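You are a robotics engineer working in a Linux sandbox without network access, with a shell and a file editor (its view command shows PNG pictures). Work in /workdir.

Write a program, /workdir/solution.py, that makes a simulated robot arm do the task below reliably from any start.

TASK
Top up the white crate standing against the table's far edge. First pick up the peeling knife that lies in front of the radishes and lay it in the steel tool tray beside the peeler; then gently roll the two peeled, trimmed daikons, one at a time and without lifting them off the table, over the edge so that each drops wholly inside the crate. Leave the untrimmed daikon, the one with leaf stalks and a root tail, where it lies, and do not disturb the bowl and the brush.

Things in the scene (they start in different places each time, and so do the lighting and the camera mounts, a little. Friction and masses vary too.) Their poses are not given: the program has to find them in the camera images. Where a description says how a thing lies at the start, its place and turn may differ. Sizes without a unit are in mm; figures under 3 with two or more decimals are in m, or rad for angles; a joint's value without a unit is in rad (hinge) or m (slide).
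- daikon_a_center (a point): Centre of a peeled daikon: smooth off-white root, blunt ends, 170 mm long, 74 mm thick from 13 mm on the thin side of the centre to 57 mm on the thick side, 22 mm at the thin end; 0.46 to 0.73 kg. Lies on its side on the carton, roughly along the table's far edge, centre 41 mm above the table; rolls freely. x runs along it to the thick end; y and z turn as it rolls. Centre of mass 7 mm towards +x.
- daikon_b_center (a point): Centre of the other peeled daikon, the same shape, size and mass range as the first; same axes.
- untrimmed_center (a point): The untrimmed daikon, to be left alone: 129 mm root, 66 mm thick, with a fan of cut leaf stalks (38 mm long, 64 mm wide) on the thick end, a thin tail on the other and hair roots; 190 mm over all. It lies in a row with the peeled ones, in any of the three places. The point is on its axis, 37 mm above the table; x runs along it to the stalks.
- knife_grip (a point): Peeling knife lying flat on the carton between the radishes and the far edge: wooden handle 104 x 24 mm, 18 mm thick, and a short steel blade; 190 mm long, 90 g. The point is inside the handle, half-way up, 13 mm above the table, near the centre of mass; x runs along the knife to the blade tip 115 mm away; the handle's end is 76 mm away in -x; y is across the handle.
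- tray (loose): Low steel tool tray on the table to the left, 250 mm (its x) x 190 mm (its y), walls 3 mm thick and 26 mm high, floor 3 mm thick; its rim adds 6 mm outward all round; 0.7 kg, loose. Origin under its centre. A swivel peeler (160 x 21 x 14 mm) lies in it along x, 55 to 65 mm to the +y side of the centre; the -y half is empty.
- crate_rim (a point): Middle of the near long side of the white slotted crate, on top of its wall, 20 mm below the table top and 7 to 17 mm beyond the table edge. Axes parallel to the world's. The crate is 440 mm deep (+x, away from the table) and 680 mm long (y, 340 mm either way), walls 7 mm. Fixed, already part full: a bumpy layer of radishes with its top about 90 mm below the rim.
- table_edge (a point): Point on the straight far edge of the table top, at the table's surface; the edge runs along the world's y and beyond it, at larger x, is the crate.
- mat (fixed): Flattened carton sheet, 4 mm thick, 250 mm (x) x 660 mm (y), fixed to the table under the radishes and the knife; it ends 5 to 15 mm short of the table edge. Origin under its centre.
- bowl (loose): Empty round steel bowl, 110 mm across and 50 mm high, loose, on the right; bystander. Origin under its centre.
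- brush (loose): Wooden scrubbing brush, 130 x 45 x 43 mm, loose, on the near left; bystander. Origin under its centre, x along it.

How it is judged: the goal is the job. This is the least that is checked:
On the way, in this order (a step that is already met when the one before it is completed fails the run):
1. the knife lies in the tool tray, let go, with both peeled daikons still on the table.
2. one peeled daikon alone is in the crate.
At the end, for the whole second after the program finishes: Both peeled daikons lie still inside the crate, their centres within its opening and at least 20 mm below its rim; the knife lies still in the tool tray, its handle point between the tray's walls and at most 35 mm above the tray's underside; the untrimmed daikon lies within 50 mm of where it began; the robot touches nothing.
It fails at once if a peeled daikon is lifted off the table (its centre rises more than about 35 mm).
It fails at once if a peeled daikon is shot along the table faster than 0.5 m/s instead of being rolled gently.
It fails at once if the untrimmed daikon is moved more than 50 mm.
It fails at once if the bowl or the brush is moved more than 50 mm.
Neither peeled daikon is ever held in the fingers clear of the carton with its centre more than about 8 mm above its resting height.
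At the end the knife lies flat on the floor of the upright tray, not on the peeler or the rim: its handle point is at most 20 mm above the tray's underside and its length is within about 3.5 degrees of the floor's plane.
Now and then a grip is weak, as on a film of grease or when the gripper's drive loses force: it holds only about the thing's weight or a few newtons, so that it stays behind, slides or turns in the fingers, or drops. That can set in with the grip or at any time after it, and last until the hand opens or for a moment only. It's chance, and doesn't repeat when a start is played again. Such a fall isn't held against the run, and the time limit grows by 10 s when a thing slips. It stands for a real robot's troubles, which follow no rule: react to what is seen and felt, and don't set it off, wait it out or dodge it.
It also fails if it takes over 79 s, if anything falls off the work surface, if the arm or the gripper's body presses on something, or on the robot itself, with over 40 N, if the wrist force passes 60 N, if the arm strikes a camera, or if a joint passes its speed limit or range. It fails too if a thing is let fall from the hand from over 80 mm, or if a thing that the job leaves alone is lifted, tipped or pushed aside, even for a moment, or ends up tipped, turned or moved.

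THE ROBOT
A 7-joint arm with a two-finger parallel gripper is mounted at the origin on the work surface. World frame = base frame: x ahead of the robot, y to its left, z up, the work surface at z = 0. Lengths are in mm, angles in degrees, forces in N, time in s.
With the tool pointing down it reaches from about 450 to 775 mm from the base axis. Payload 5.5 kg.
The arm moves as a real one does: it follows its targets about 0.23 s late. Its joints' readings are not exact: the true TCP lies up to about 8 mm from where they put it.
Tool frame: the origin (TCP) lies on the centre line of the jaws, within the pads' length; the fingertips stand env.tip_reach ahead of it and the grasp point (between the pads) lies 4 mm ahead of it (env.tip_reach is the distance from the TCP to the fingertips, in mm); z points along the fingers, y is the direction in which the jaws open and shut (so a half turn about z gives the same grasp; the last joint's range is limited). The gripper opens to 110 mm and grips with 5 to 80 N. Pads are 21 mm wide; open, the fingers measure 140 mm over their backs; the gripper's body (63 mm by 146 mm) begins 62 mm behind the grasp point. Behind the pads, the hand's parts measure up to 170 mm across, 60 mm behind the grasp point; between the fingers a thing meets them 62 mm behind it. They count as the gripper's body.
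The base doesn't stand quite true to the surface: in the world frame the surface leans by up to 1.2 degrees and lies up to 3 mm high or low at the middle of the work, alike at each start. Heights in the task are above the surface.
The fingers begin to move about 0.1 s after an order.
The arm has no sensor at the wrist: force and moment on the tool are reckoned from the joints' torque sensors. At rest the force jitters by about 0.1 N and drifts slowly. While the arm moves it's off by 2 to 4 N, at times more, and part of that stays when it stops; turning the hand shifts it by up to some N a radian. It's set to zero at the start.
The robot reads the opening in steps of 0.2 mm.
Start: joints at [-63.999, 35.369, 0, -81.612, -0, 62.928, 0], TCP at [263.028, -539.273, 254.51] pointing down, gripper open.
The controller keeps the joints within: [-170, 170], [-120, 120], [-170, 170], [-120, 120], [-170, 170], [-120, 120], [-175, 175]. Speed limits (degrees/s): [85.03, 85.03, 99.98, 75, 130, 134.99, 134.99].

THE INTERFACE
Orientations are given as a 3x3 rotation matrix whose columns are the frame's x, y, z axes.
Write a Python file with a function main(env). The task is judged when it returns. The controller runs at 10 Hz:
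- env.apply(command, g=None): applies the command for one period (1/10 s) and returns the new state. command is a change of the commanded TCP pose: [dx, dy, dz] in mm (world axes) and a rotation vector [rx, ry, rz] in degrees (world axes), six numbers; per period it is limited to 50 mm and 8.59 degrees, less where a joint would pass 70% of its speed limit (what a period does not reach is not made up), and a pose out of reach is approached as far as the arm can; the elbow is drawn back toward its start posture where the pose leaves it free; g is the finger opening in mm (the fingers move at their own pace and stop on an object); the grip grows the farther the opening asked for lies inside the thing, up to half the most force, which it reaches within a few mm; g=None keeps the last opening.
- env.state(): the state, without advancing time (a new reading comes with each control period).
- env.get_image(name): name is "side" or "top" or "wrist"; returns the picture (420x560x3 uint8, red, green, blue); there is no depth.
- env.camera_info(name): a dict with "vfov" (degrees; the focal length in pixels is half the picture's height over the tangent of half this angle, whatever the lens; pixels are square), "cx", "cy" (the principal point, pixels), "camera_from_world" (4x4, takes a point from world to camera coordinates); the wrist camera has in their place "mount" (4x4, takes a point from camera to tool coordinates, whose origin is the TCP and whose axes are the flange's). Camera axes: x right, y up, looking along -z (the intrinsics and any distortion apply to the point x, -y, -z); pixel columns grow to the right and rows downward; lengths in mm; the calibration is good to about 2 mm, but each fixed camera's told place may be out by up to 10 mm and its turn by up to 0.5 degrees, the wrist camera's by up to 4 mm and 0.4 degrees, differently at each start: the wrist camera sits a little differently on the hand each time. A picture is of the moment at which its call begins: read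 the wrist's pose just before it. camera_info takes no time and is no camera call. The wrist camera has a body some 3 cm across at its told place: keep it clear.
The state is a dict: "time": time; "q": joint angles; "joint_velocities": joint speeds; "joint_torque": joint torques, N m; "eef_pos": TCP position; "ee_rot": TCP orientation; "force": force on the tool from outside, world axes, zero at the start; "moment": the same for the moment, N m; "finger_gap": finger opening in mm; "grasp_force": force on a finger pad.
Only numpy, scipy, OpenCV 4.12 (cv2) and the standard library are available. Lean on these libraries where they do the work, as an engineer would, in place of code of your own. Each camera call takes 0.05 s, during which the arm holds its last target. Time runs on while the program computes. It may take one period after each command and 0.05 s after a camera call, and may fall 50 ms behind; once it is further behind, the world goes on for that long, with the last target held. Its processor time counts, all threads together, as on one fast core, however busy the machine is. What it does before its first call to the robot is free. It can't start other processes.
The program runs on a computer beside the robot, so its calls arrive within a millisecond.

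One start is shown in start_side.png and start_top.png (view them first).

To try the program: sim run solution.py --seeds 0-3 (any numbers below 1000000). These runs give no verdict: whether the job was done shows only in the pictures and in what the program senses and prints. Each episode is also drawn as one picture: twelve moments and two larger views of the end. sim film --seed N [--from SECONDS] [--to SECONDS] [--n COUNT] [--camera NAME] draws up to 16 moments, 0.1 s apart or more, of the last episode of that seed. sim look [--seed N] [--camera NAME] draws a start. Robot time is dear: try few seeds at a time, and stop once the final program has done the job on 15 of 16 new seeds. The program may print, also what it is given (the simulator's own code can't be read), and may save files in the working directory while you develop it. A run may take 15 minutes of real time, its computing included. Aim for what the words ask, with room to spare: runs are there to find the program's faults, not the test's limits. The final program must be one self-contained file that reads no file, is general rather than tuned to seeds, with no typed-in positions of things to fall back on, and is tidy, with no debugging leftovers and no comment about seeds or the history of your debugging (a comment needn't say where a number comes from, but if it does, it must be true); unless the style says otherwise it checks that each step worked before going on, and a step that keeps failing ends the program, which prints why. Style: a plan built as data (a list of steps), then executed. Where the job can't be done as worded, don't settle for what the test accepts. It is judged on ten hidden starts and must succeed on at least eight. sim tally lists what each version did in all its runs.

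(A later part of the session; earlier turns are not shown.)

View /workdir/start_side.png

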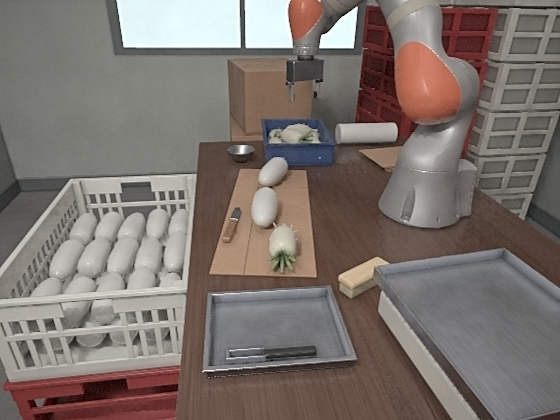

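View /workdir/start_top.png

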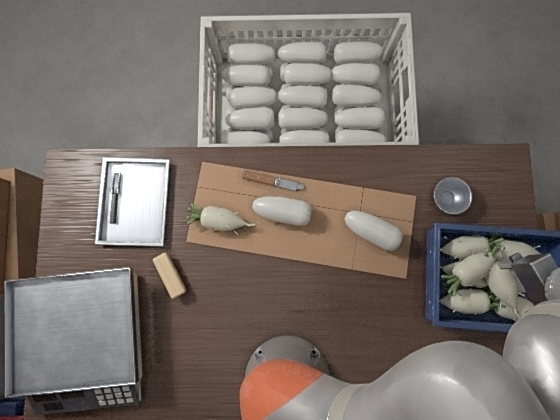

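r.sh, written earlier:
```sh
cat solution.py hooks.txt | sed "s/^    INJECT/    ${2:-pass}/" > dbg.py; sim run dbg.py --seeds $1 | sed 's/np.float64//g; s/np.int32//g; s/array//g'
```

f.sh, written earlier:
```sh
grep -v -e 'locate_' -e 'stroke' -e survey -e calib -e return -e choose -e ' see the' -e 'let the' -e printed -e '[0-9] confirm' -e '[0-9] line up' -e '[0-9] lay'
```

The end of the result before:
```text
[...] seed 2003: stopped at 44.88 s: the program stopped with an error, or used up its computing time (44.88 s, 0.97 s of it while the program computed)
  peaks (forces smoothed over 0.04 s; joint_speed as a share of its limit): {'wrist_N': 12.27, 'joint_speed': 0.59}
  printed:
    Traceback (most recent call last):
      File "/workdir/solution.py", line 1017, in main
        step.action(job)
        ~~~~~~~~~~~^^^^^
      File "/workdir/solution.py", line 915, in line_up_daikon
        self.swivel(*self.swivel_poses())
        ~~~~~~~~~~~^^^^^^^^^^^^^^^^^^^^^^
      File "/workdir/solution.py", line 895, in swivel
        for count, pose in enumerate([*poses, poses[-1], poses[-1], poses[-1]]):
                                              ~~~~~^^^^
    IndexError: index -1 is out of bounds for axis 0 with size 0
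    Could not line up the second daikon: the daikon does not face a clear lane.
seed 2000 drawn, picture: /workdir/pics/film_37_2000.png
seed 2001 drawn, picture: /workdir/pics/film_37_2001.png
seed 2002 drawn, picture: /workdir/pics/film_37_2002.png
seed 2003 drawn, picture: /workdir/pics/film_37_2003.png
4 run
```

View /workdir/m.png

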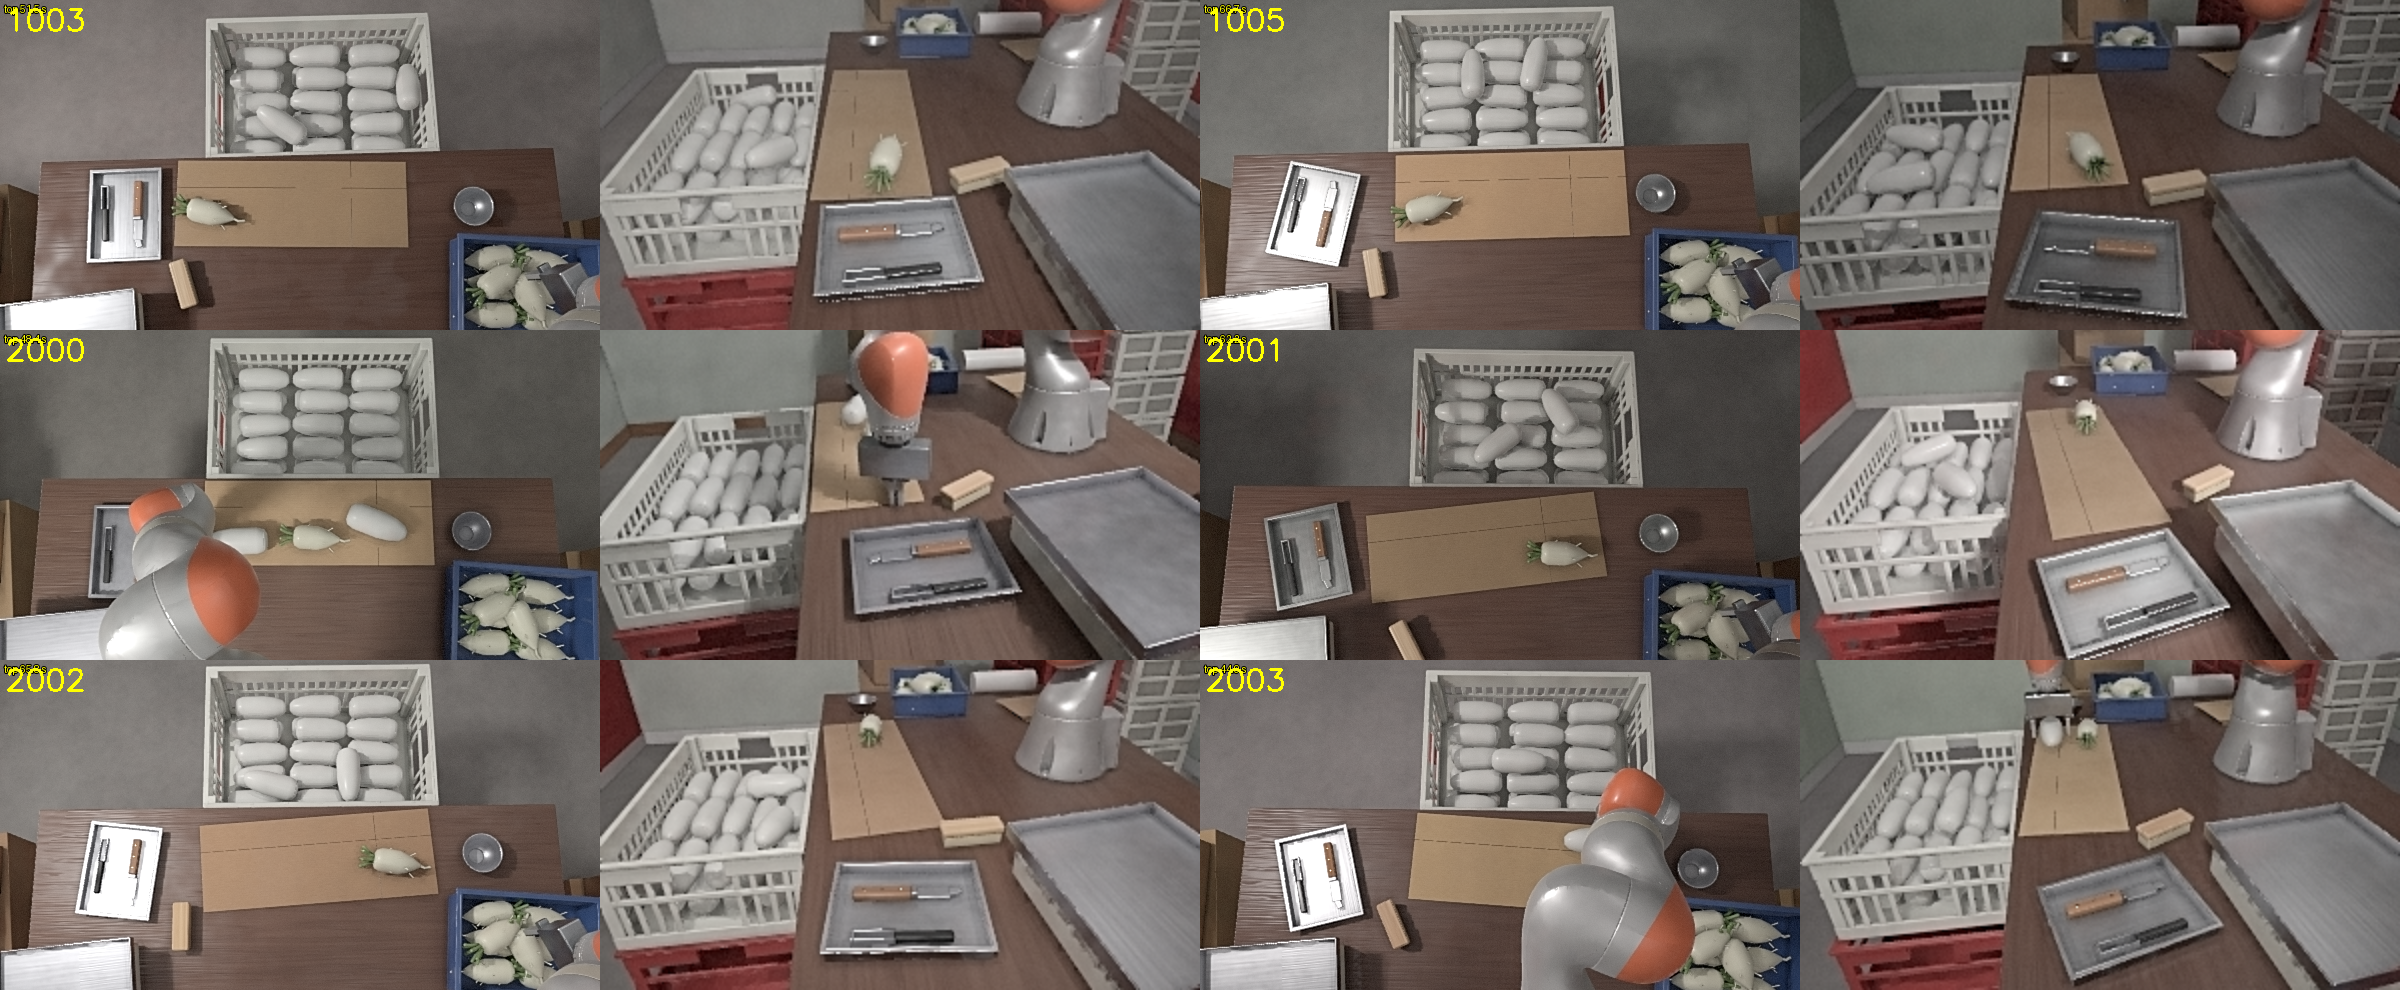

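```bash
cd /workdir; cat -n solution.py | sed -n 1,520p
```

```bash
cd /workdir; cat -n solution.py | sed -n 520,1100p
```

```bash
cd /workdir; cat r.sh f.sh hooks.txt show.py ends.py ed.py; sim tally | tail -30
```

```text
     1	"""Lay the knife in the tool tray, then roll the two peeled daikons into the crate.
     2	
     3	The top camera gives the layout, the wrist camera the exact place of whatever is
     4	handled next, and a touch on the knife's handle the height of the table.
     5	
     6	The fingers grip a daikon's skin so well that a level push only slides it. It is
     7	therefore rolled with strokes that rise as fast as they advance. A daikon that
     8	does not face a clear lane into the crate is first swivelled on the carton.
     9	
    10	Lengths are in mm, angles in degrees; a pose on the table is (x, y, heading).
    11	"""
    12	from collections import Counter, namedtuple
    13	from copy import copy
    14	from itertools import permutations, product
    15	
    16	import cv2
    17	import numpy as np
    18	from scipy.ndimage import uniform_filter1d
    19	from scipy.spatial.transform import Rotation
    20	
    21	cv2.setNumThreads(1)
    22	
    23	
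    24	def box(x0, x1, half_width):
    25	    return np.array([(x0, -half_width), (x1, -half_width), (x1, half_width), (x0, half_width)], float)
    26	
    27	
    28	def lathe(*profile):
    29	    profile = np.array(profile, float)
    30	    return np.vstack([profile, profile[::-1] * (1, -1)])
    31	
    32	
    33	# Heights above the table.
    34	CARTON_Z, KNIFE_Z, HANDLE_TOP_Z, DAIKON_Z, UNTRIMMED_Z = 4, 18, 22, 41, 37
    35	TRAY_FLOOR_Z, TRAY_RIM_Z, BRUSH_Z, BOWL_Z, CRATE_RIM_Z, LANDED_Z = 3, 26, 40, 46, -20, -75
    36	
    37	# Outlines, each in the thing's own frame.
    38	DAIKON = lathe((-86, 11), (-70, 24), (-47, 33), (-13, 37), (57, 37), (76, 31), (86, 19))
    39	UNTRIMMED = lathe((-70, 6), (-40, 22), (-10, 33), (42, 33), (58, 20))
    40	STALKS = lathe((62, 8), (92, 26))
    41	UNTRIMMED_WHOLE = lathe((-104, 13), (-70, 9), (-40, 25), (-10, 34), (42, 34), (60, 24), (88, 33), (100, 14))
    42	HANDLE, BLADE, KNIFE = box(-76, 28, 12), box(31, 108, 12), box(-76, 115, 13)
    43	TRAY, CARTON, BRUSH = box(-131, 131, 101), box(-125, 125, 330), box(-65, 65, 23)
    44	TRAY_FREE_FLOOR = np.array([(-122, -92), (122, -92), (122, 44), (-122, 44)])   # beside the peeler
    45	BOWL = lathe(*[(-56 * np.cos(a), 56 * np.sin(a)) for a in np.linspace(0.15, np.pi - 0.15, 10)])
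    46	HANDLE_WIDTH, HANDLE_THICKNESS = 24, 18
    47	CARTON_HUE = 0.85           # log(red / green) over log(green / blue), in light and shade alike
    48	DAIKON_RADIUS, CRATE_HALF_LENGTH, CRATE_DEPTH = 37, 340, 440
    49	
    50	# Discs (x, y, radius) that cover a thing, for clearance tests.
    51	DAIKON_DISCS = np.array([(-67, 0, 22), (-48, 0, 32), (-30, 0, 35), (-13, 0, 37), (10, 0, 37), (33, 0, 37), (53, 0, 38)])
    52	KNIFE_DISCS = np.array([(x, 0, 13) for x in range(-65, 106, 17)])
    53	
    54	# The robot.
    55	PAD_WIDTH, FINGER_THICKNESS, FINGER_LENGTH, WIDE_OPEN = 21, 15, 75, 110
    56	SHOULDER_Z, UPPER_ARM, FOREARM, WRIST_TO_TIP = 360, 420, 400, 283
    57	MIN_WRIST_RADIUS = 424
    58	JOINT_SPEEDS = 0.62 * np.array([85, 85, 75, 135])   # joints 1, 2, 4 and 7
    59	MAX_TURN_SPEED, MAX_WRIST_TURN = 78, 158
    60	PERIOD = 0.1
    61	FORCE_LIMIT = 30            # N
    62	LAST_SECOND = 76            # waiting ends here, short of the time limit
    63	BASE_LEAN = (0.008, -0.0127, -0.3)   # the table's plane z = a x + b y + c as the arm reads it, measured by touch
    64	
    65	# Heights of the fingertips above the table.
    66	SEARCH_Z, LOOK_Z, CLEAR_Z, CARRY_Z, SWIVEL_Z = 260, 150, 98, 110, 26
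    67	STROKE_LOW_Z, STROKE_HIGH_Z = 13, 72
    68	
    69	# Handling.
    70	KNIFE_GRIP_DEPTH = 12       # of the fingertips below the handle's top
    71	KNIFE_IN_TRAY_Y = -28
    72	TOUCH_SPEED, SWIVEL_SPEED, STROKE_SPEED = 3, 80, 140
    73	SWIVEL_GRIP = 10            # N
    74	ROCKING = 13                # how far a daikon that has stopped may still rock to and fro
    75	STROKE_GAP, STROKE_ALONG, STROKE_BEHIND = 40, 14, 9
    76	DROP_LIMIT = 195            # from the crate's middle
    77	DROP_SPACING = 185          # along the edge, from a daikon that lies within DROP_ZONE of the edge
    78	DROP_ZONE = 210
    79	
    80	
    81	class Failure(Exception):
    82	    """A step did not work; the message says why."""
    83	
    84	
    85	# ---------------------------------------------------------------- geometry
    86	
    87	def wrap(angle, period=360):
    88	    return (angle + period / 2) % period - period / 2
    89	
    90	
    91	def unit(heading):
    92	    return np.stack([np.cos(np.radians(heading)), np.sin(np.radians(heading))], -1)
    93	
    94	
    95	def bearing(point):
    96	    return np.degrees(np.arctan2(point[..., 1], point[..., 0]))
    97	
    98	
    99	def place(points, pose):
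   100	    """Points of a thing's own frame in the world, for one pose or an array of poses."""
   101	    pose, points = np.asarray(pose, float)[..., None, :], np.atleast_2d(points)
   102	    along, across = unit(pose[..., 2]), unit(pose[..., 2] + 90)
   103	    return pose[..., :2] + points[:, :1] * along + points[:, 1:2] * across
   104	
   105	
   106	def local(points, pose):
   107	    """World points in the frame of a thing."""
   108	    return (points - pose[:2]) @ np.stack([unit(pose[2]), unit(pose[2] + 90)], 1)
   109	
   110	
   111	def finger_discs(along, gap):
   112	    return np.array([(along + x, side * (gap + FINGER_THICKNESS) / 2, 9) for x in (-5, 5) for side in (-1, 1)])
   113	
   114	
   115	class Grid:
   116	    """A raster of a horizontal plane; columns follow x and rows follow y."""
   117	
   118	    def __init__(self, low, high, cell):
   119	        self.low, self.cell = np.asarray(low, float), cell
   120	        self.size = tuple(int(n) for n in np.round((np.asarray(high) - self.low) / cell) + 1)
   121	        self.high = self.low + cell * (np.array(self.size) - 1)
   122	
   123	    @classmethod
   124	    def around(cls, centre, reach, cell):
   125	        return cls(np.asarray(centre[:2]) - reach, np.asarray(centre[:2]) + reach, cell)
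   126	
   127	    def points(self):
   128	        return self.low + self.cell * np.dstack(np.meshgrid(*map(np.arange, self.size)))
   129	
   130	    def fill(self, outline, pose, margin=0):
   131	        corners = np.round((place(outline, pose) - self.low) / self.cell * 16).astype(np.int32)
   132	        mask = cv2.fillPoly(np.zeros(self.size[::-1], np.uint8), [corners], 1, shift=4)
   133	        return self.distance_to(mask) <= margin if margin else mask > 0
   134	
   135	    def distance_to(self, mask):
   136	        return self.cell * cv2.distanceTransform((mask == 0).astype(np.uint8), cv2.DIST_L2, 5).clip(max=1e4)
   137	
   138	    def sample(self, raster, points):
   139	        index = ((points - self.low) / self.cell + 0.5).astype(int)
   140	        return raster[index[..., 1].clip(0, self.size[1] - 1), index[..., 0].clip(0, self.size[0] - 1)]
   141	
   142	
   143	TABLE = Grid((200, -560), (800, 720), 2)
   144	
   145	
   146	# ---------------------------------------------------------------- vision
   147	
   148	def ramp(value, level, width):
   149	    return np.clip((value - level) / width, -1, 1)
   150	
   151	
   152	def projection(image, info, camera_from_world):
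   153	    focal = image.shape[0] / 2 / np.tan(np.radians(info["vfov"] / 2))
   154	    return np.array([[focal, 0, -info["cx"]], [0, -focal, -info["cy"]], [0, 0, -1]]) @ camera_from_world[:3]
   155	
   156	
   157	def project(matrix, points):
   158	    projected = np.c_[points, np.ones(len(points))] @ matrix.T
   159	    return projected[:, :2] / projected[:, 2:]
   160	
   161	
   162	def log_colours(image):
   163	    """Logarithms of green and of two colour ratios; shadows and brightness barely change the ratios."""
   164	    r, g, b = cv2.split(cv2.log(cv2.GaussianBlur(image.astype(np.float32), (0, 0), 0.7) + 4))
   165	    return g, r - g, g - b
   166	
   167	
   168	def measure_tint(image):
   169	    """A camera's cast from green to magenta, from the hue of the carton: the yellower of the two browns in sight."""
   170	    _, red, yellow = log_colours(image)
   171	    brown = (red + yellow > 0.28) & (red + yellow < 0.7)
   172	    red, yellow = red[brown], yellow[brown]
   173	    tan = np.clip(600 * (yellow - red / 2 + 0.15), 0, 255).astype(np.uint8)
   174	    carton = tan > cv2.threshold(tan, 0, 255, cv2.THRESH_OTSU)[0]
   175	    return float(np.median((red - CARTON_HUE * yellow)[carton])) / (1 + CARTON_HUE)
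   176	
   177	
   178	class View:
   179	    """One picture as colour evidence (positive yes, negative no, zero unseen) to lay on a plane."""
   180	
   181	    def __init__(self, image, matrix, tint):
   182	        self.matrix = matrix
   183	        g, red, yellow = log_colours(image)
   184	        red, yellow = red - tint, yellow + tint
   185	        warm, tan, rust = red + yellow, yellow - red / 2, red - CARTON_HUE * yellow
   186	        self.seen = np.ones_like(g)
   187	        self.colours = {
   188	            "pale": -ramp(warm, 0.26, 0.08),
   189	            "white": -ramp(warm, 0.14, 0.06),
   190	            "green": ramp(yellow - red, 0.2, 0.08),
   191	            "tan": ramp(tan, 0.055, 0.06),
   192	            "handle": np.minimum(ramp(rust, 0.035, 0.035), ramp(tan, 0.062, 0.02)),
   193	            "steel": -ramp(red, 0.1, 0.12),
   194	            "blue": -ramp(warm, -0.2, 0.1),
   195	            "bright": ramp(g, np.median(g[::4, ::4]), 1.2),
   196	            "light": g,
   197	        }
   198	
   199	    def without(self, points, margin=0):
   200	        """This view with the outline of some points in space marked as unseen."""
   201	        view, hull = copy(self), cv2.convexHull(project(self.matrix, points).astype(np.int32))
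   202	        view.seen = cv2.fillPoly(self.seen.copy(), [hull], 0)
   203	        if margin:
   204	            cv2.polylines(view.seen, [hull], True, 0, 2 * margin)
   205	        return view
   206	
   207	    def colour(self, name, grid, z):
   208	        plane = np.array([[grid.cell, 0, grid.low[0]], [0, grid.cell, grid.low[1]], [0, 0, z], [0, 0, 1]])
   209	        return cv2.warpPerspective(self.colours[name] * self.seen, self.matrix @ plane, grid.size,
   210	                                   flags=cv2.WARP_INVERSE_MAP | cv2.INTER_LINEAR)
   211	
   212	
   213	class Pattern:
   214	    """A thing's look at height z: parts (outline, colour, weight) that stand out from a band around them."""
   215	
   216	    def __init__(self, parts, z, min_score, band=10, cell=1.25, rivals=1):
   217	        self.z, self.min_score, self.cell, self.rivals = z, min_score, cell, rivals
   218	        self.reach = max(np.linalg.norm(outline, axis=1).max() for outline, _, _ in parts) + band
   219	        self.stamp = Grid.around((0, 0), cell * np.ceil(self.reach / cell), cell)
   220	        masks = [self.stamp.fill(outline, (0, 0, 0)) for outline, _, _ in parts]
   221	        self.kernels = {}
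   222	        for mask, (_, colour, weight) in zip(masks, parts):
   223	            around = (self.stamp.distance_to(mask) <= band) & ~np.any(masks, axis=0)
   224	            self.kernels[colour] = (weight / 2 * (mask / mask.sum() - around / around.sum())).astype(np.float32)
   225	
   226	    def match(self, view, grid, headings, allowed=None):
   227	        """(score, pose) for each heading, best first, with origins in the grid. A perfect sighting scores about 1."""
   228	        half = int(np.ceil(self.reach / grid.cell))
   229	        wide = Grid(grid.low - half * grid.cell, grid.high + half * grid.cell, grid.cell)
   230	        scale, middle = grid.cell / self.cell, -self.stamp.low / self.cell
   231	        pairs = [(view.colour(colour, wide, self.z), cv2.GaussianBlur(kernel, (0, 0), 0.6 * scale) * scale ** 2)
   232	                 for colour, kernel in self.kernels.items()]
   233	        matches = []
   234	        for heading in headings:
   235	            turn = cv2.getRotationMatrix2D(tuple(middle), -float(heading), 1 / scale)
   236	            turn[:, 2] += half - middle
   237	            score = sum(cv2.matchTemplate(layer, cv2.warpAffine(kernel, turn, (2 * half + 1,) * 2), cv2.TM_CCORR)
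   238	                        for layer, kernel in pairs)
   239	            _, peak, _, at = cv2.minMaxLoc(score, None if allowed is None else allowed.astype(np.uint8))
   240	            matches.append((peak, np.r_[grid.low + grid.cell * np.array(at), wrap(heading)]))
   241	        return sorted(matches, key=lambda match: -match[0])
   242	
   243	    def find(self, view, grid, headings, allowed=None):
   244	        """The thing's pose, searched coarsely and then finely, or None if it is not there."""
   245	        rivals = []
   246	        for _, pose in self.match(view, grid, headings, allowed):
   247	            if len(rivals) < self.rivals and all(abs(wrap(pose[2] - rival[2])) > 25 for rival in rivals):
   248	                rivals.append(pose)
   249	        closer = [self.match(view, Grid.around(rival, 10 * self.cell, 2 * self.cell), rival[2] + np.arange(-6, 7, 3))[0]
   250	                  for rival in rivals]
   251	        _, pose = max(closer, key=lambda match: match[0])
   252	        score, pose = self.match(view, Grid.around(pose, 3 * self.cell, self.cell), pose[2] + np.arange(-2, 3))[0]
   253	        return pose if score >= self.min_score else None
   254	
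   255	
   256	DAIKON_LOOK = Pattern([(DAIKON, "pale", 0.7), (DAIKON, "white", 0.3)], DAIKON_Z, 0.3, rivals=2)
   257	UNTRIMMED_LOOK = Pattern([(UNTRIMMED, "pale", 0.5), (STALKS, "green", 0.7)], UNTRIMMED_Z, 0.3)
   258	KNIFE_LOOK = Pattern([(HANDLE, "handle", 0.7), (BLADE, "pale", 0.5)], KNIFE_Z, 0.2, band=8, rivals=3)
   259	HANDLE_IN_TRAY_LOOK = Pattern([(HANDLE, "pale", -1)], KNIFE_Z, 0.45, band=8)
   260	TRAY_LOOK = Pattern([(TRAY, "steel", 1), (TRAY, "bright", 0.7)], TRAY_RIM_Z, 0.2, band=14, cell=2.5)
   261	CARTON_LOOK = Pattern([(CARTON, "tan", 1)], CARTON_Z, 0.25, band=70, cell=5)
   262	BRUSH_LOOK = Pattern([(BRUSH, "tan", 1), (BRUSH, "bright", 0.3)], BRUSH_Z, 0.2, cell=3)
   263	BOWL_LOOK = Pattern([(BOWL, "steel", 1)], BOWL_Z, 0.2, cell=3)
   264	ANY_HEADING = np.arange(0, 360, 9)
   265	
   266	
   267	def beyond(edge, middle, half_length):
   268	    """Corners of a stretch of the space past the table's edge; it must lie wholly in front of the camera."""
   269	    return np.array([(x, middle + y, 0) for x in (edge - 2, edge + 300) for y in (-half_length, half_length)])
   270	
   271	
   272	def find_edge(view):
   273	    """The x at which the brown of the table ends."""
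   274	    grid = Grid((550, -400), (850, 400), 2)
   275	    wood = view.colour("pale", grid, 0) < 0
   276	    return grid.low[0] + grid.cell * np.argmax(np.cumsum(wood.mean(axis=0) - 0.4))
   277	
   278	
   279	def find_crate(view, edge):
   280	    """The y of the crate's middle, from the two bright end walls."""
   281	    grid = Grid((edge + 40, -560), (edge + 380, 560), 2)
   282	    rise = uniform_filter1d(np.gradient(np.median(view.colour("bright", grid, CRATE_RIM_Z), axis=1)), 5)
   283	    spans = np.arange(2 * CRATE_HALF_LENGTH - 12, 2 * CRATE_HALF_LENGTH + 32, grid.cell) // grid.cell
   284	    fits = {span: np.minimum(rise[:-span], -rise[span:]) for span in spans}
   285	    _, middle = max((fit.max(), fit.argmax() + span / 2) for span, fit in fits.items())
   286	    return grid.low[1] + grid.cell * middle
   287	
   288	
   289	def crate_change(before, after, edge, crate):
   290	    """How much changed inside the crate between two views, in mm^2 on a daikon-sized patch, and where that is.
   291	
   292	    The place is measured from the table's edge and from the crate's middle.
   293	    """
   294	    grid = Grid((edge + 30, crate - CRATE_HALF_LENGTH + 15), (edge + CRATE_DEPTH - 15, crate + CRATE_HALF_LENGTH - 15), 3)
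   295	    change = after.colour("light", grid, LANDED_Z) - before.colour("light", grid, LANDED_Z)
   296	    changed = abs(cv2.GaussianBlur(change - np.median(change), (0, 0), 1)) > 0.08
   297	    area = grid.cell ** 2 * cv2.boxFilter(changed.astype(np.float32), -1, (90 // grid.cell, 180 // grid.cell),
   298	                                          normalize=False, borderType=cv2.BORDER_CONSTANT)
   299	    return area.max(), grid.points()[area >= 0.8 * area.max()].mean(axis=0) - (edge, crate)
   300	
   301	
   302	class Scene:
   303	    """Where things lie. Poses are in the arm's frame; `shift` leads there from the top camera's."""
   304	
   305	    def __init__(self, view):
   306	        def find(name, look, grid, headings, allowed=None):
   307	            pose = look.find(view, grid, headings, allowed)
   308	            if pose is None:
   309	                raise Failure(f"the top camera does not show the {name}")
   310	            return pose
   311	
   312	        self.shift, self.drops, self.spacing = np.zeros(2), [], DROP_SPACING
   313	        self.edge = find_edge(view)
   314	        self.crate = find_crate(view, self.edge)
   315	        view = view.without(beyond(self.edge, 0, 900))
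   316	        carton = find("carton", CARTON_LOOK, Grid((300, -250), (self.edge, 250), 12), np.arange(-36, 37, 6))
   317	        self.carton = TABLE.fill(CARTON, carton)
   318	
   319	        corners = place(CARTON, carton)
   320	        grid = Grid(corners.min(axis=0), corners.max(axis=0), 6)
   321	        free, self.poses = grid.fill(CARTON, carton), {}
   322	        for name, look, outline in (("untrimmed", UNTRIMMED_LOOK, UNTRIMMED), ("daikon a", DAIKON_LOOK, DAIKON),
   323	                                    ("daikon b", DAIKON_LOOK, DAIKON), ("knife", KNIFE_LOOK, HANDLE)):
   324	            self.poses[name] = find(name, look, grid, ANY_HEADING, free)
   325	            free &= ~grid.fill(outline, self.poses[name], 8)
   326	
   327	        left = Grid((150, carton[1] + 100), (self.edge, 750), 9)
   328	        right = Grid((300, -700), (self.edge, carton[1] - 300), 9)
   329	        self.poses["tray"] = find("tray", TRAY_LOOK, left, np.arange(-48, 49, 8), left.points()[..., 0] > 350)
   330	        brush = find("brush", BRUSH_LOOK, left, np.arange(0, 180, 15), ~left.fill(CARTON, carton, 22))
   331	        bowl = find("bowl", BOWL_LOOK, right, [0])
   332	        self.untrimmed = TABLE.fill(UNTRIMMED_WHOLE, self.poses["untrimmed"])
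   333	        self.clutter = ((TABLE.fill(TRAY, self.poses["tray"]) & ~TABLE.fill(TRAY_FREE_FLOOR, self.poses["tray"]))
   334	                        | TABLE.fill(BRUSH, brush, 4) | TABLE.fill(BOWL, bowl, 4)
   335	                        | (~self.carton & (view.colour("blue", TABLE, DAIKON_Z) > 0.5)))
   336	        self.unvisited = set(self.poses)
   337	
   338	    def daikons(self):
   339	        return [name for name in self.poses if name.startswith("daikon")]
   340	
   341	    def update(self, name, pose):
   342	        """Record a close look. The first one at an unmoved thing also corrects all the rest."""
   343	        error = pose[:2] - self.poses[name][:2]
   344	        first_look = name in self.unvisited
   345	        self.unvisited.discard(name)
   346	        if first_look and (name == "knife" or np.linalg.norm(error) < 9):
   347	            self.shift += error
   348	            self.edge += error[0]
   349	            self.crate += error[1]
   350	            for other in self.unvisited:
   351	                self.poses[other][:2] += error
   352	        self.poses[name] = pose
   353	
   354	    def without(self, name, landing):
   355	        """The scene after a daikon has landed here, measured from the edge and from the crate's middle."""
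   356	        after = copy(self)
   357	        after.poses = {other: pose for other, pose in self.poses.items() if other != name}
   358	        after.drops = self.drops + [landing[1]] * int(landing[0] < DROP_ZONE)
   359	        return after
   360	
   361	    def on_carton(self, points):
   362	        return TABLE.sample(self.carton, points - self.shift)
   363	
   364	    def clearance(self, moving, radishes_only=False):
   365	        """A function giving the room between discs at some poses and everything but the moving thing."""
   366	        blocked = self.untrimmed.copy() if radishes_only else self.untrimmed | self.clutter
   367	        for name in self.daikons():
   368	            if name != moving:
   369	                blocked |= TABLE.fill(DAIKON, self.poses[name] - np.r_[self.shift, 0])
   370	        distance = TABLE.distance_to(blocked) - TABLE.distance_to(~blocked)
   371	        return lambda discs, poses: (TABLE.sample(distance, place(discs, poses) - self.shift) - discs[:, 2]).min(axis=-1)
   372	
   373	
   374	# ---------------------------------------------------------------- planning
   375	
   376	Swivel = namedtuple("Swivel", "cost along gap path")
   377	
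   378	
   379	def shortfall(room, wanted):
   380	    return np.maximum(wanted - room, 0)
   381	
   382	
   383	def stroke_start(daikon):
   384	    """The hand's pose behind a daikon, facing the way it will roll."""
   385	    heading = wrap(daikon[..., 2] + 90, 180)
   386	    behind = DAIKON_RADIUS + PAD_WIDTH / 2 + STROKE_BEHIND
   387	    spot = daikon[..., :2] + STROKE_ALONG * unit(daikon[..., 2]) - behind * unit(heading)
   388	    return np.concatenate([spot, heading[..., None]], axis=-1)
   389	
   390	
   391	def drop_spot(scene, daikon):
   392	    """Where a daikon rolling straight on crosses the edge, measured from the crate's middle."""
   393	    heading = wrap(daikon[..., 2] + 90, 180)
   394	    return daikon[..., 1] + (scene.edge + 20 - daikon[..., 0]) * np.tan(np.radians(heading)) - scene.crate
   395	
   396	
   397	def lane_cost(scene, name, poses, room, slack=0.0):
   398	    """How poor a start each pose is for rolling into the crate; infinite if it will not do.
   399	
   400	    Slack, from 0 to 1, gives up part of the margins kept for a daikon that veers.
   401	    """
   402	    hand, drop = stroke_start(poses), drop_spot(scene, poses)
   403	    travel = np.c_[scene.edge - poses[:, 0], drop + scene.crate - poses[:, 1], np.zeros(len(poses))]
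   404	    share = np.linspace(0, 1, 9)
   405	    lane = room(DAIKON_DISCS, poses[:, None] + share[:, None] * travel[:, None])
   406	    fingers = room(finger_discs(0, STROKE_GAP), hand)
   407	    usable = ((lane >= (1 - 0.6 * slack) * np.minimum(8 + 40 * share, 22)).all(axis=1) & (fingers > 6)
   408	              & (abs(hand[:, 2]) <= 14 + 16 * slack) & (abs(drop) <= DROP_LIMIT + 28 * slack)
   409	              & (np.linalg.norm(hand[:, :2], axis=1) > 400 - 10 * slack))
   410	    cost = 3 * abs(hand[:, 2]) + 2 * shortfall(lane.min(axis=1), 30) + shortfall(-abs(drop), 40 - DROP_LIMIT)
   411	    for earlier in scene.drops:
   412	        usable &= abs(drop - earlier) >= scene.spacing - 30 * slack
   413	    for other in set(scene.daikons()) - {name}:
   414	        side = np.sign(scene.poses[other][1] - scene.poses[name][1])
   415	        left_over = side * drop + scene.spacing
   416	        usable &= left_over <= DROP_LIMIT - 8 + 40 * slack
   417	        cost += shortfall(side * (scene.poses[other][1] - scene.crate), left_over)
   418	    return np.where(usable, cost, np.inf)
   419	
   420	
   421	def can_roll(scene, name, slack):
   422	    return np.isfinite(lane_cost(scene, name, scene.poses[name][None], scene.clearance(name), slack)[0])
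   423	
   424	
   425	def plan_swivel(scene, name):
   426	    """A way to bring the daikon to the start of a lane, with the full margins if there is one; else None."""
   427	    return cheapest_swivel(scene, name, 0) or cheapest_swivel(scene, name, 0.6)
   428	
   429	
   430	def cheapest_swivel(scene, name, slack):
   431	    """The cheapest grip and path (a straight shift, then a turning one) to the start of a lane, or None."""
   432	    start, room = scene.poses[name], scene.clearance(name)
   433	    goals = np.array(list(product(start[0] + np.arange(-30, 196, 15), start[1] + np.arange(-240, 241, 15),
   434	                                  np.add.outer((-90, 90), (-12, -6, 0, 6, 12)).ravel())))
   435	    goals[:, 2] = start[2] + wrap(goals[:, 2] - start[2])
   436	    goals = goals[(goals[:, 0] < max(scene.edge - 70, start[0] + 1)) & (abs(goals[:, 2] - start[2]) < 135)]
   437	    ground = scene.on_carton(start[:2])
   438	    level = (scene.on_carton(place([(-13, 0), (45, 0)], goals)) == ground).all(axis=-1)
   439	    goal_cost = lane_cost(scene, name, goals, room, slack) + abs(goals[:, 2] - start[2]) + 150 * ~level
   440	    rough = goal_cost + np.linalg.norm(goals[:, :2] - start[:2], axis=1)
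   441	    best = np.argsort(rough)[:min(np.isfinite(rough).sum(), 480):3]
   442	    if not len(best):
   443	        return None
   444	    goals, goal_cost = goals[best], goal_cost[best]
   445	
   446	    vias = np.tile(start, (37, 1))
   447	    vias[1:, :2] += [length * unit(way) for length in (30, 70, 120) for way in start[2] + np.arange(0, 360, 30)]
   448	    first = start + np.linspace(0, 1, 7)[:, None] * (vias - start)[:, None]
   449	    second = vias[:, None, None] + np.linspace(0, 1, 13)[1:, None] * (goals - vias[:, None])[:, :, None]
   450	    paths = np.concatenate([np.broadcast_to(first[:, None], second.shape[:2] + first.shape[1:]), second], axis=2)
   451	    moves = np.diff(paths, axis=2)
   452	    strides = np.linalg.norm(moves[..., :2], axis=-1)
   453	    body = room(DAIKON_DISCS, paths[:, :, 1:])
   454	    cost = goal_cost + strides.sum(axis=-1) + ((strides + abs(moves[..., 2])) * shortfall(body, 18) ** 2).sum(axis=-1) / 40
   455	    cost += 3 * (strides * (scene.on_carton(paths[:, :, 1:, :2]) != ground)).sum(axis=-1)
   456	    cost[body.min(axis=-1) < min(room(DAIKON_DISCS, start) - 1.5, 7)] = np.inf
   457	    cost[paths[..., 0].max(axis=-1) > max(scene.edge - 65, start[0] + 1)] = np.inf
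   458	    order = np.argsort(cost, axis=None)[:40]
   459	    paths, cost = paths.reshape(-1, *paths.shape[2:])[order], cost.ravel()[order]
   460	
   461	    options = []
   462	    for along, gap in product(range(-35, 51, 7), (83, 88, 96)):
   463	        entry = min(room(finger_discs(along, gap), start), (gap - 2 * DAIKON_RADIUS) / 2)
   464	        if entry >= 2:
   465	            ending = room(finger_discs(along, gap), paths[:, -1])
   466	            fingers = np.minimum(room(finger_discs(along, 2 * DAIKON_RADIUS), paths).min(axis=-1), ending)
   467	            total = (cost + abs(along - 14) + 4 * shortfall(along, -10) + 3 * shortfall(entry, 10) ** 2
   468	                     + shortfall(fingers, 12) ** 2 + np.where(fingers < 2, np.inf, 0)
   469	                     + 2 * shortfall(np.linalg.norm(place((along, 0), start)), MIN_WRIST_RADIUS))
   470	            options.append(Swivel(total.min(), along, gap, paths[total.argmin()][[0, 6, -1]]))
   471	    return min((option for option in options if np.isfinite(option.cost)), key=lambda option: option.cost, default=None)
   472	
   473	
   474	def order_cost(scene, order):
   475	    """The cost of bringing the daikons to their lanes in this order."""
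   476	    total = 0
   477	    for name in order:
   478	        pose = scene.poses[name]
   479	        if not can_roll(scene, name, 0.2):
   480	            swivel = plan_swivel(scene, name)
   481	            if swivel is None:
   482	                return total + 1e4 * len(scene.daikons())
   483	            pose, total = swivel.path[-1], total + swivel.cost + 100
   484	        scene = scene.without(name, (0, drop_spot(scene, pose)))
   485	    return total
   486	
   487	
   488	def lies_in_tray(knife, tray, wall_margin):
   489	    """Whether all of the knife is over the tray's free floor: short of the peeler, and this far inside the walls."""
   490	    along, across = local(place(KNIFE, knife), tray).T
   491	    (_, wall), (end, peeler) = TRAY_FREE_FLOOR.min(axis=0), TRAY_FREE_FLOOR.max(axis=0)
   492	    return abs(along).max() < end - wall_margin and wall + wall_margin < across.min() and across.max() < peeler - 3
   493	
   494	
   495	def plan_knife_grip(scene):
   496	    """Where along the handle to grip, the opening to go in with, and a shift out from under any radish."""
   497	    knife, room = scene.poses["knife"], scene.clearance("knife")
   498	
   499	    def cost(grip):
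   500	        entry = min(room(finger_discs(*grip), knife), (grip[1] - HANDLE_WIDTH) / 2)
   501	        return abs(grip[0]) + 2 * shortfall(entry, 10) ** 2
   502	
   503	    along, gap = min(product(range(-44, 17, 4), (32, 36, 40, 46)), key=cost)
   504	    if scene.clearance("knife", radishes_only=True)(KNIFE_DISCS, knife) >= 4:
   505	        return along, gap, np.zeros(2)
   506	    shifts = np.array([length * unit(way) for length in range(0, 81, 10) for way in range(0, 360, 30)])
   507	    paths = np.linspace(knife, np.c_[place(shifts, knife), np.full(len(shifts), knife[2])], 9, axis=1)
   508	    rooms = room(np.vstack([KNIFE_DISCS, finger_discs(along, HANDLE_WIDTH)]), paths)
   509	    costs = (abs(shifts) @ (1, 2) + 15 * shortfall(rooms[:, -1], 4) + 15 * shortfall(rooms.min(axis=1), min(rooms[0, 0], 0))
   510	             + 200 * (paths[:, -1, 0] > max(knife[0] + 1, scene.edge - 40)))
   511	    return along, gap, paths[costs.argmin(), -1, :2] - knife[:2]
   512	
   513	
   514	# ---------------------------------------------------------------- the robot
   515	
   516	def tool_frame(pose):
   517	    """Orientation for a hand pose (x, y, z, yaw): straight down, but leaning where the wrist cannot come so near."""
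   518	    lean = np.arcsin(shortfall(np.hypot(*pose[:2]), MIN_WRIST_RADIUS) / WRIST_TO_TIP)
   519	    return (Rotation.from_rotvec(lean * np.r_[unit(bearing(pose) + 90), 0])
   520	            * Rotation.from_euler("yz", (180, pose[3]), degrees=True))
```

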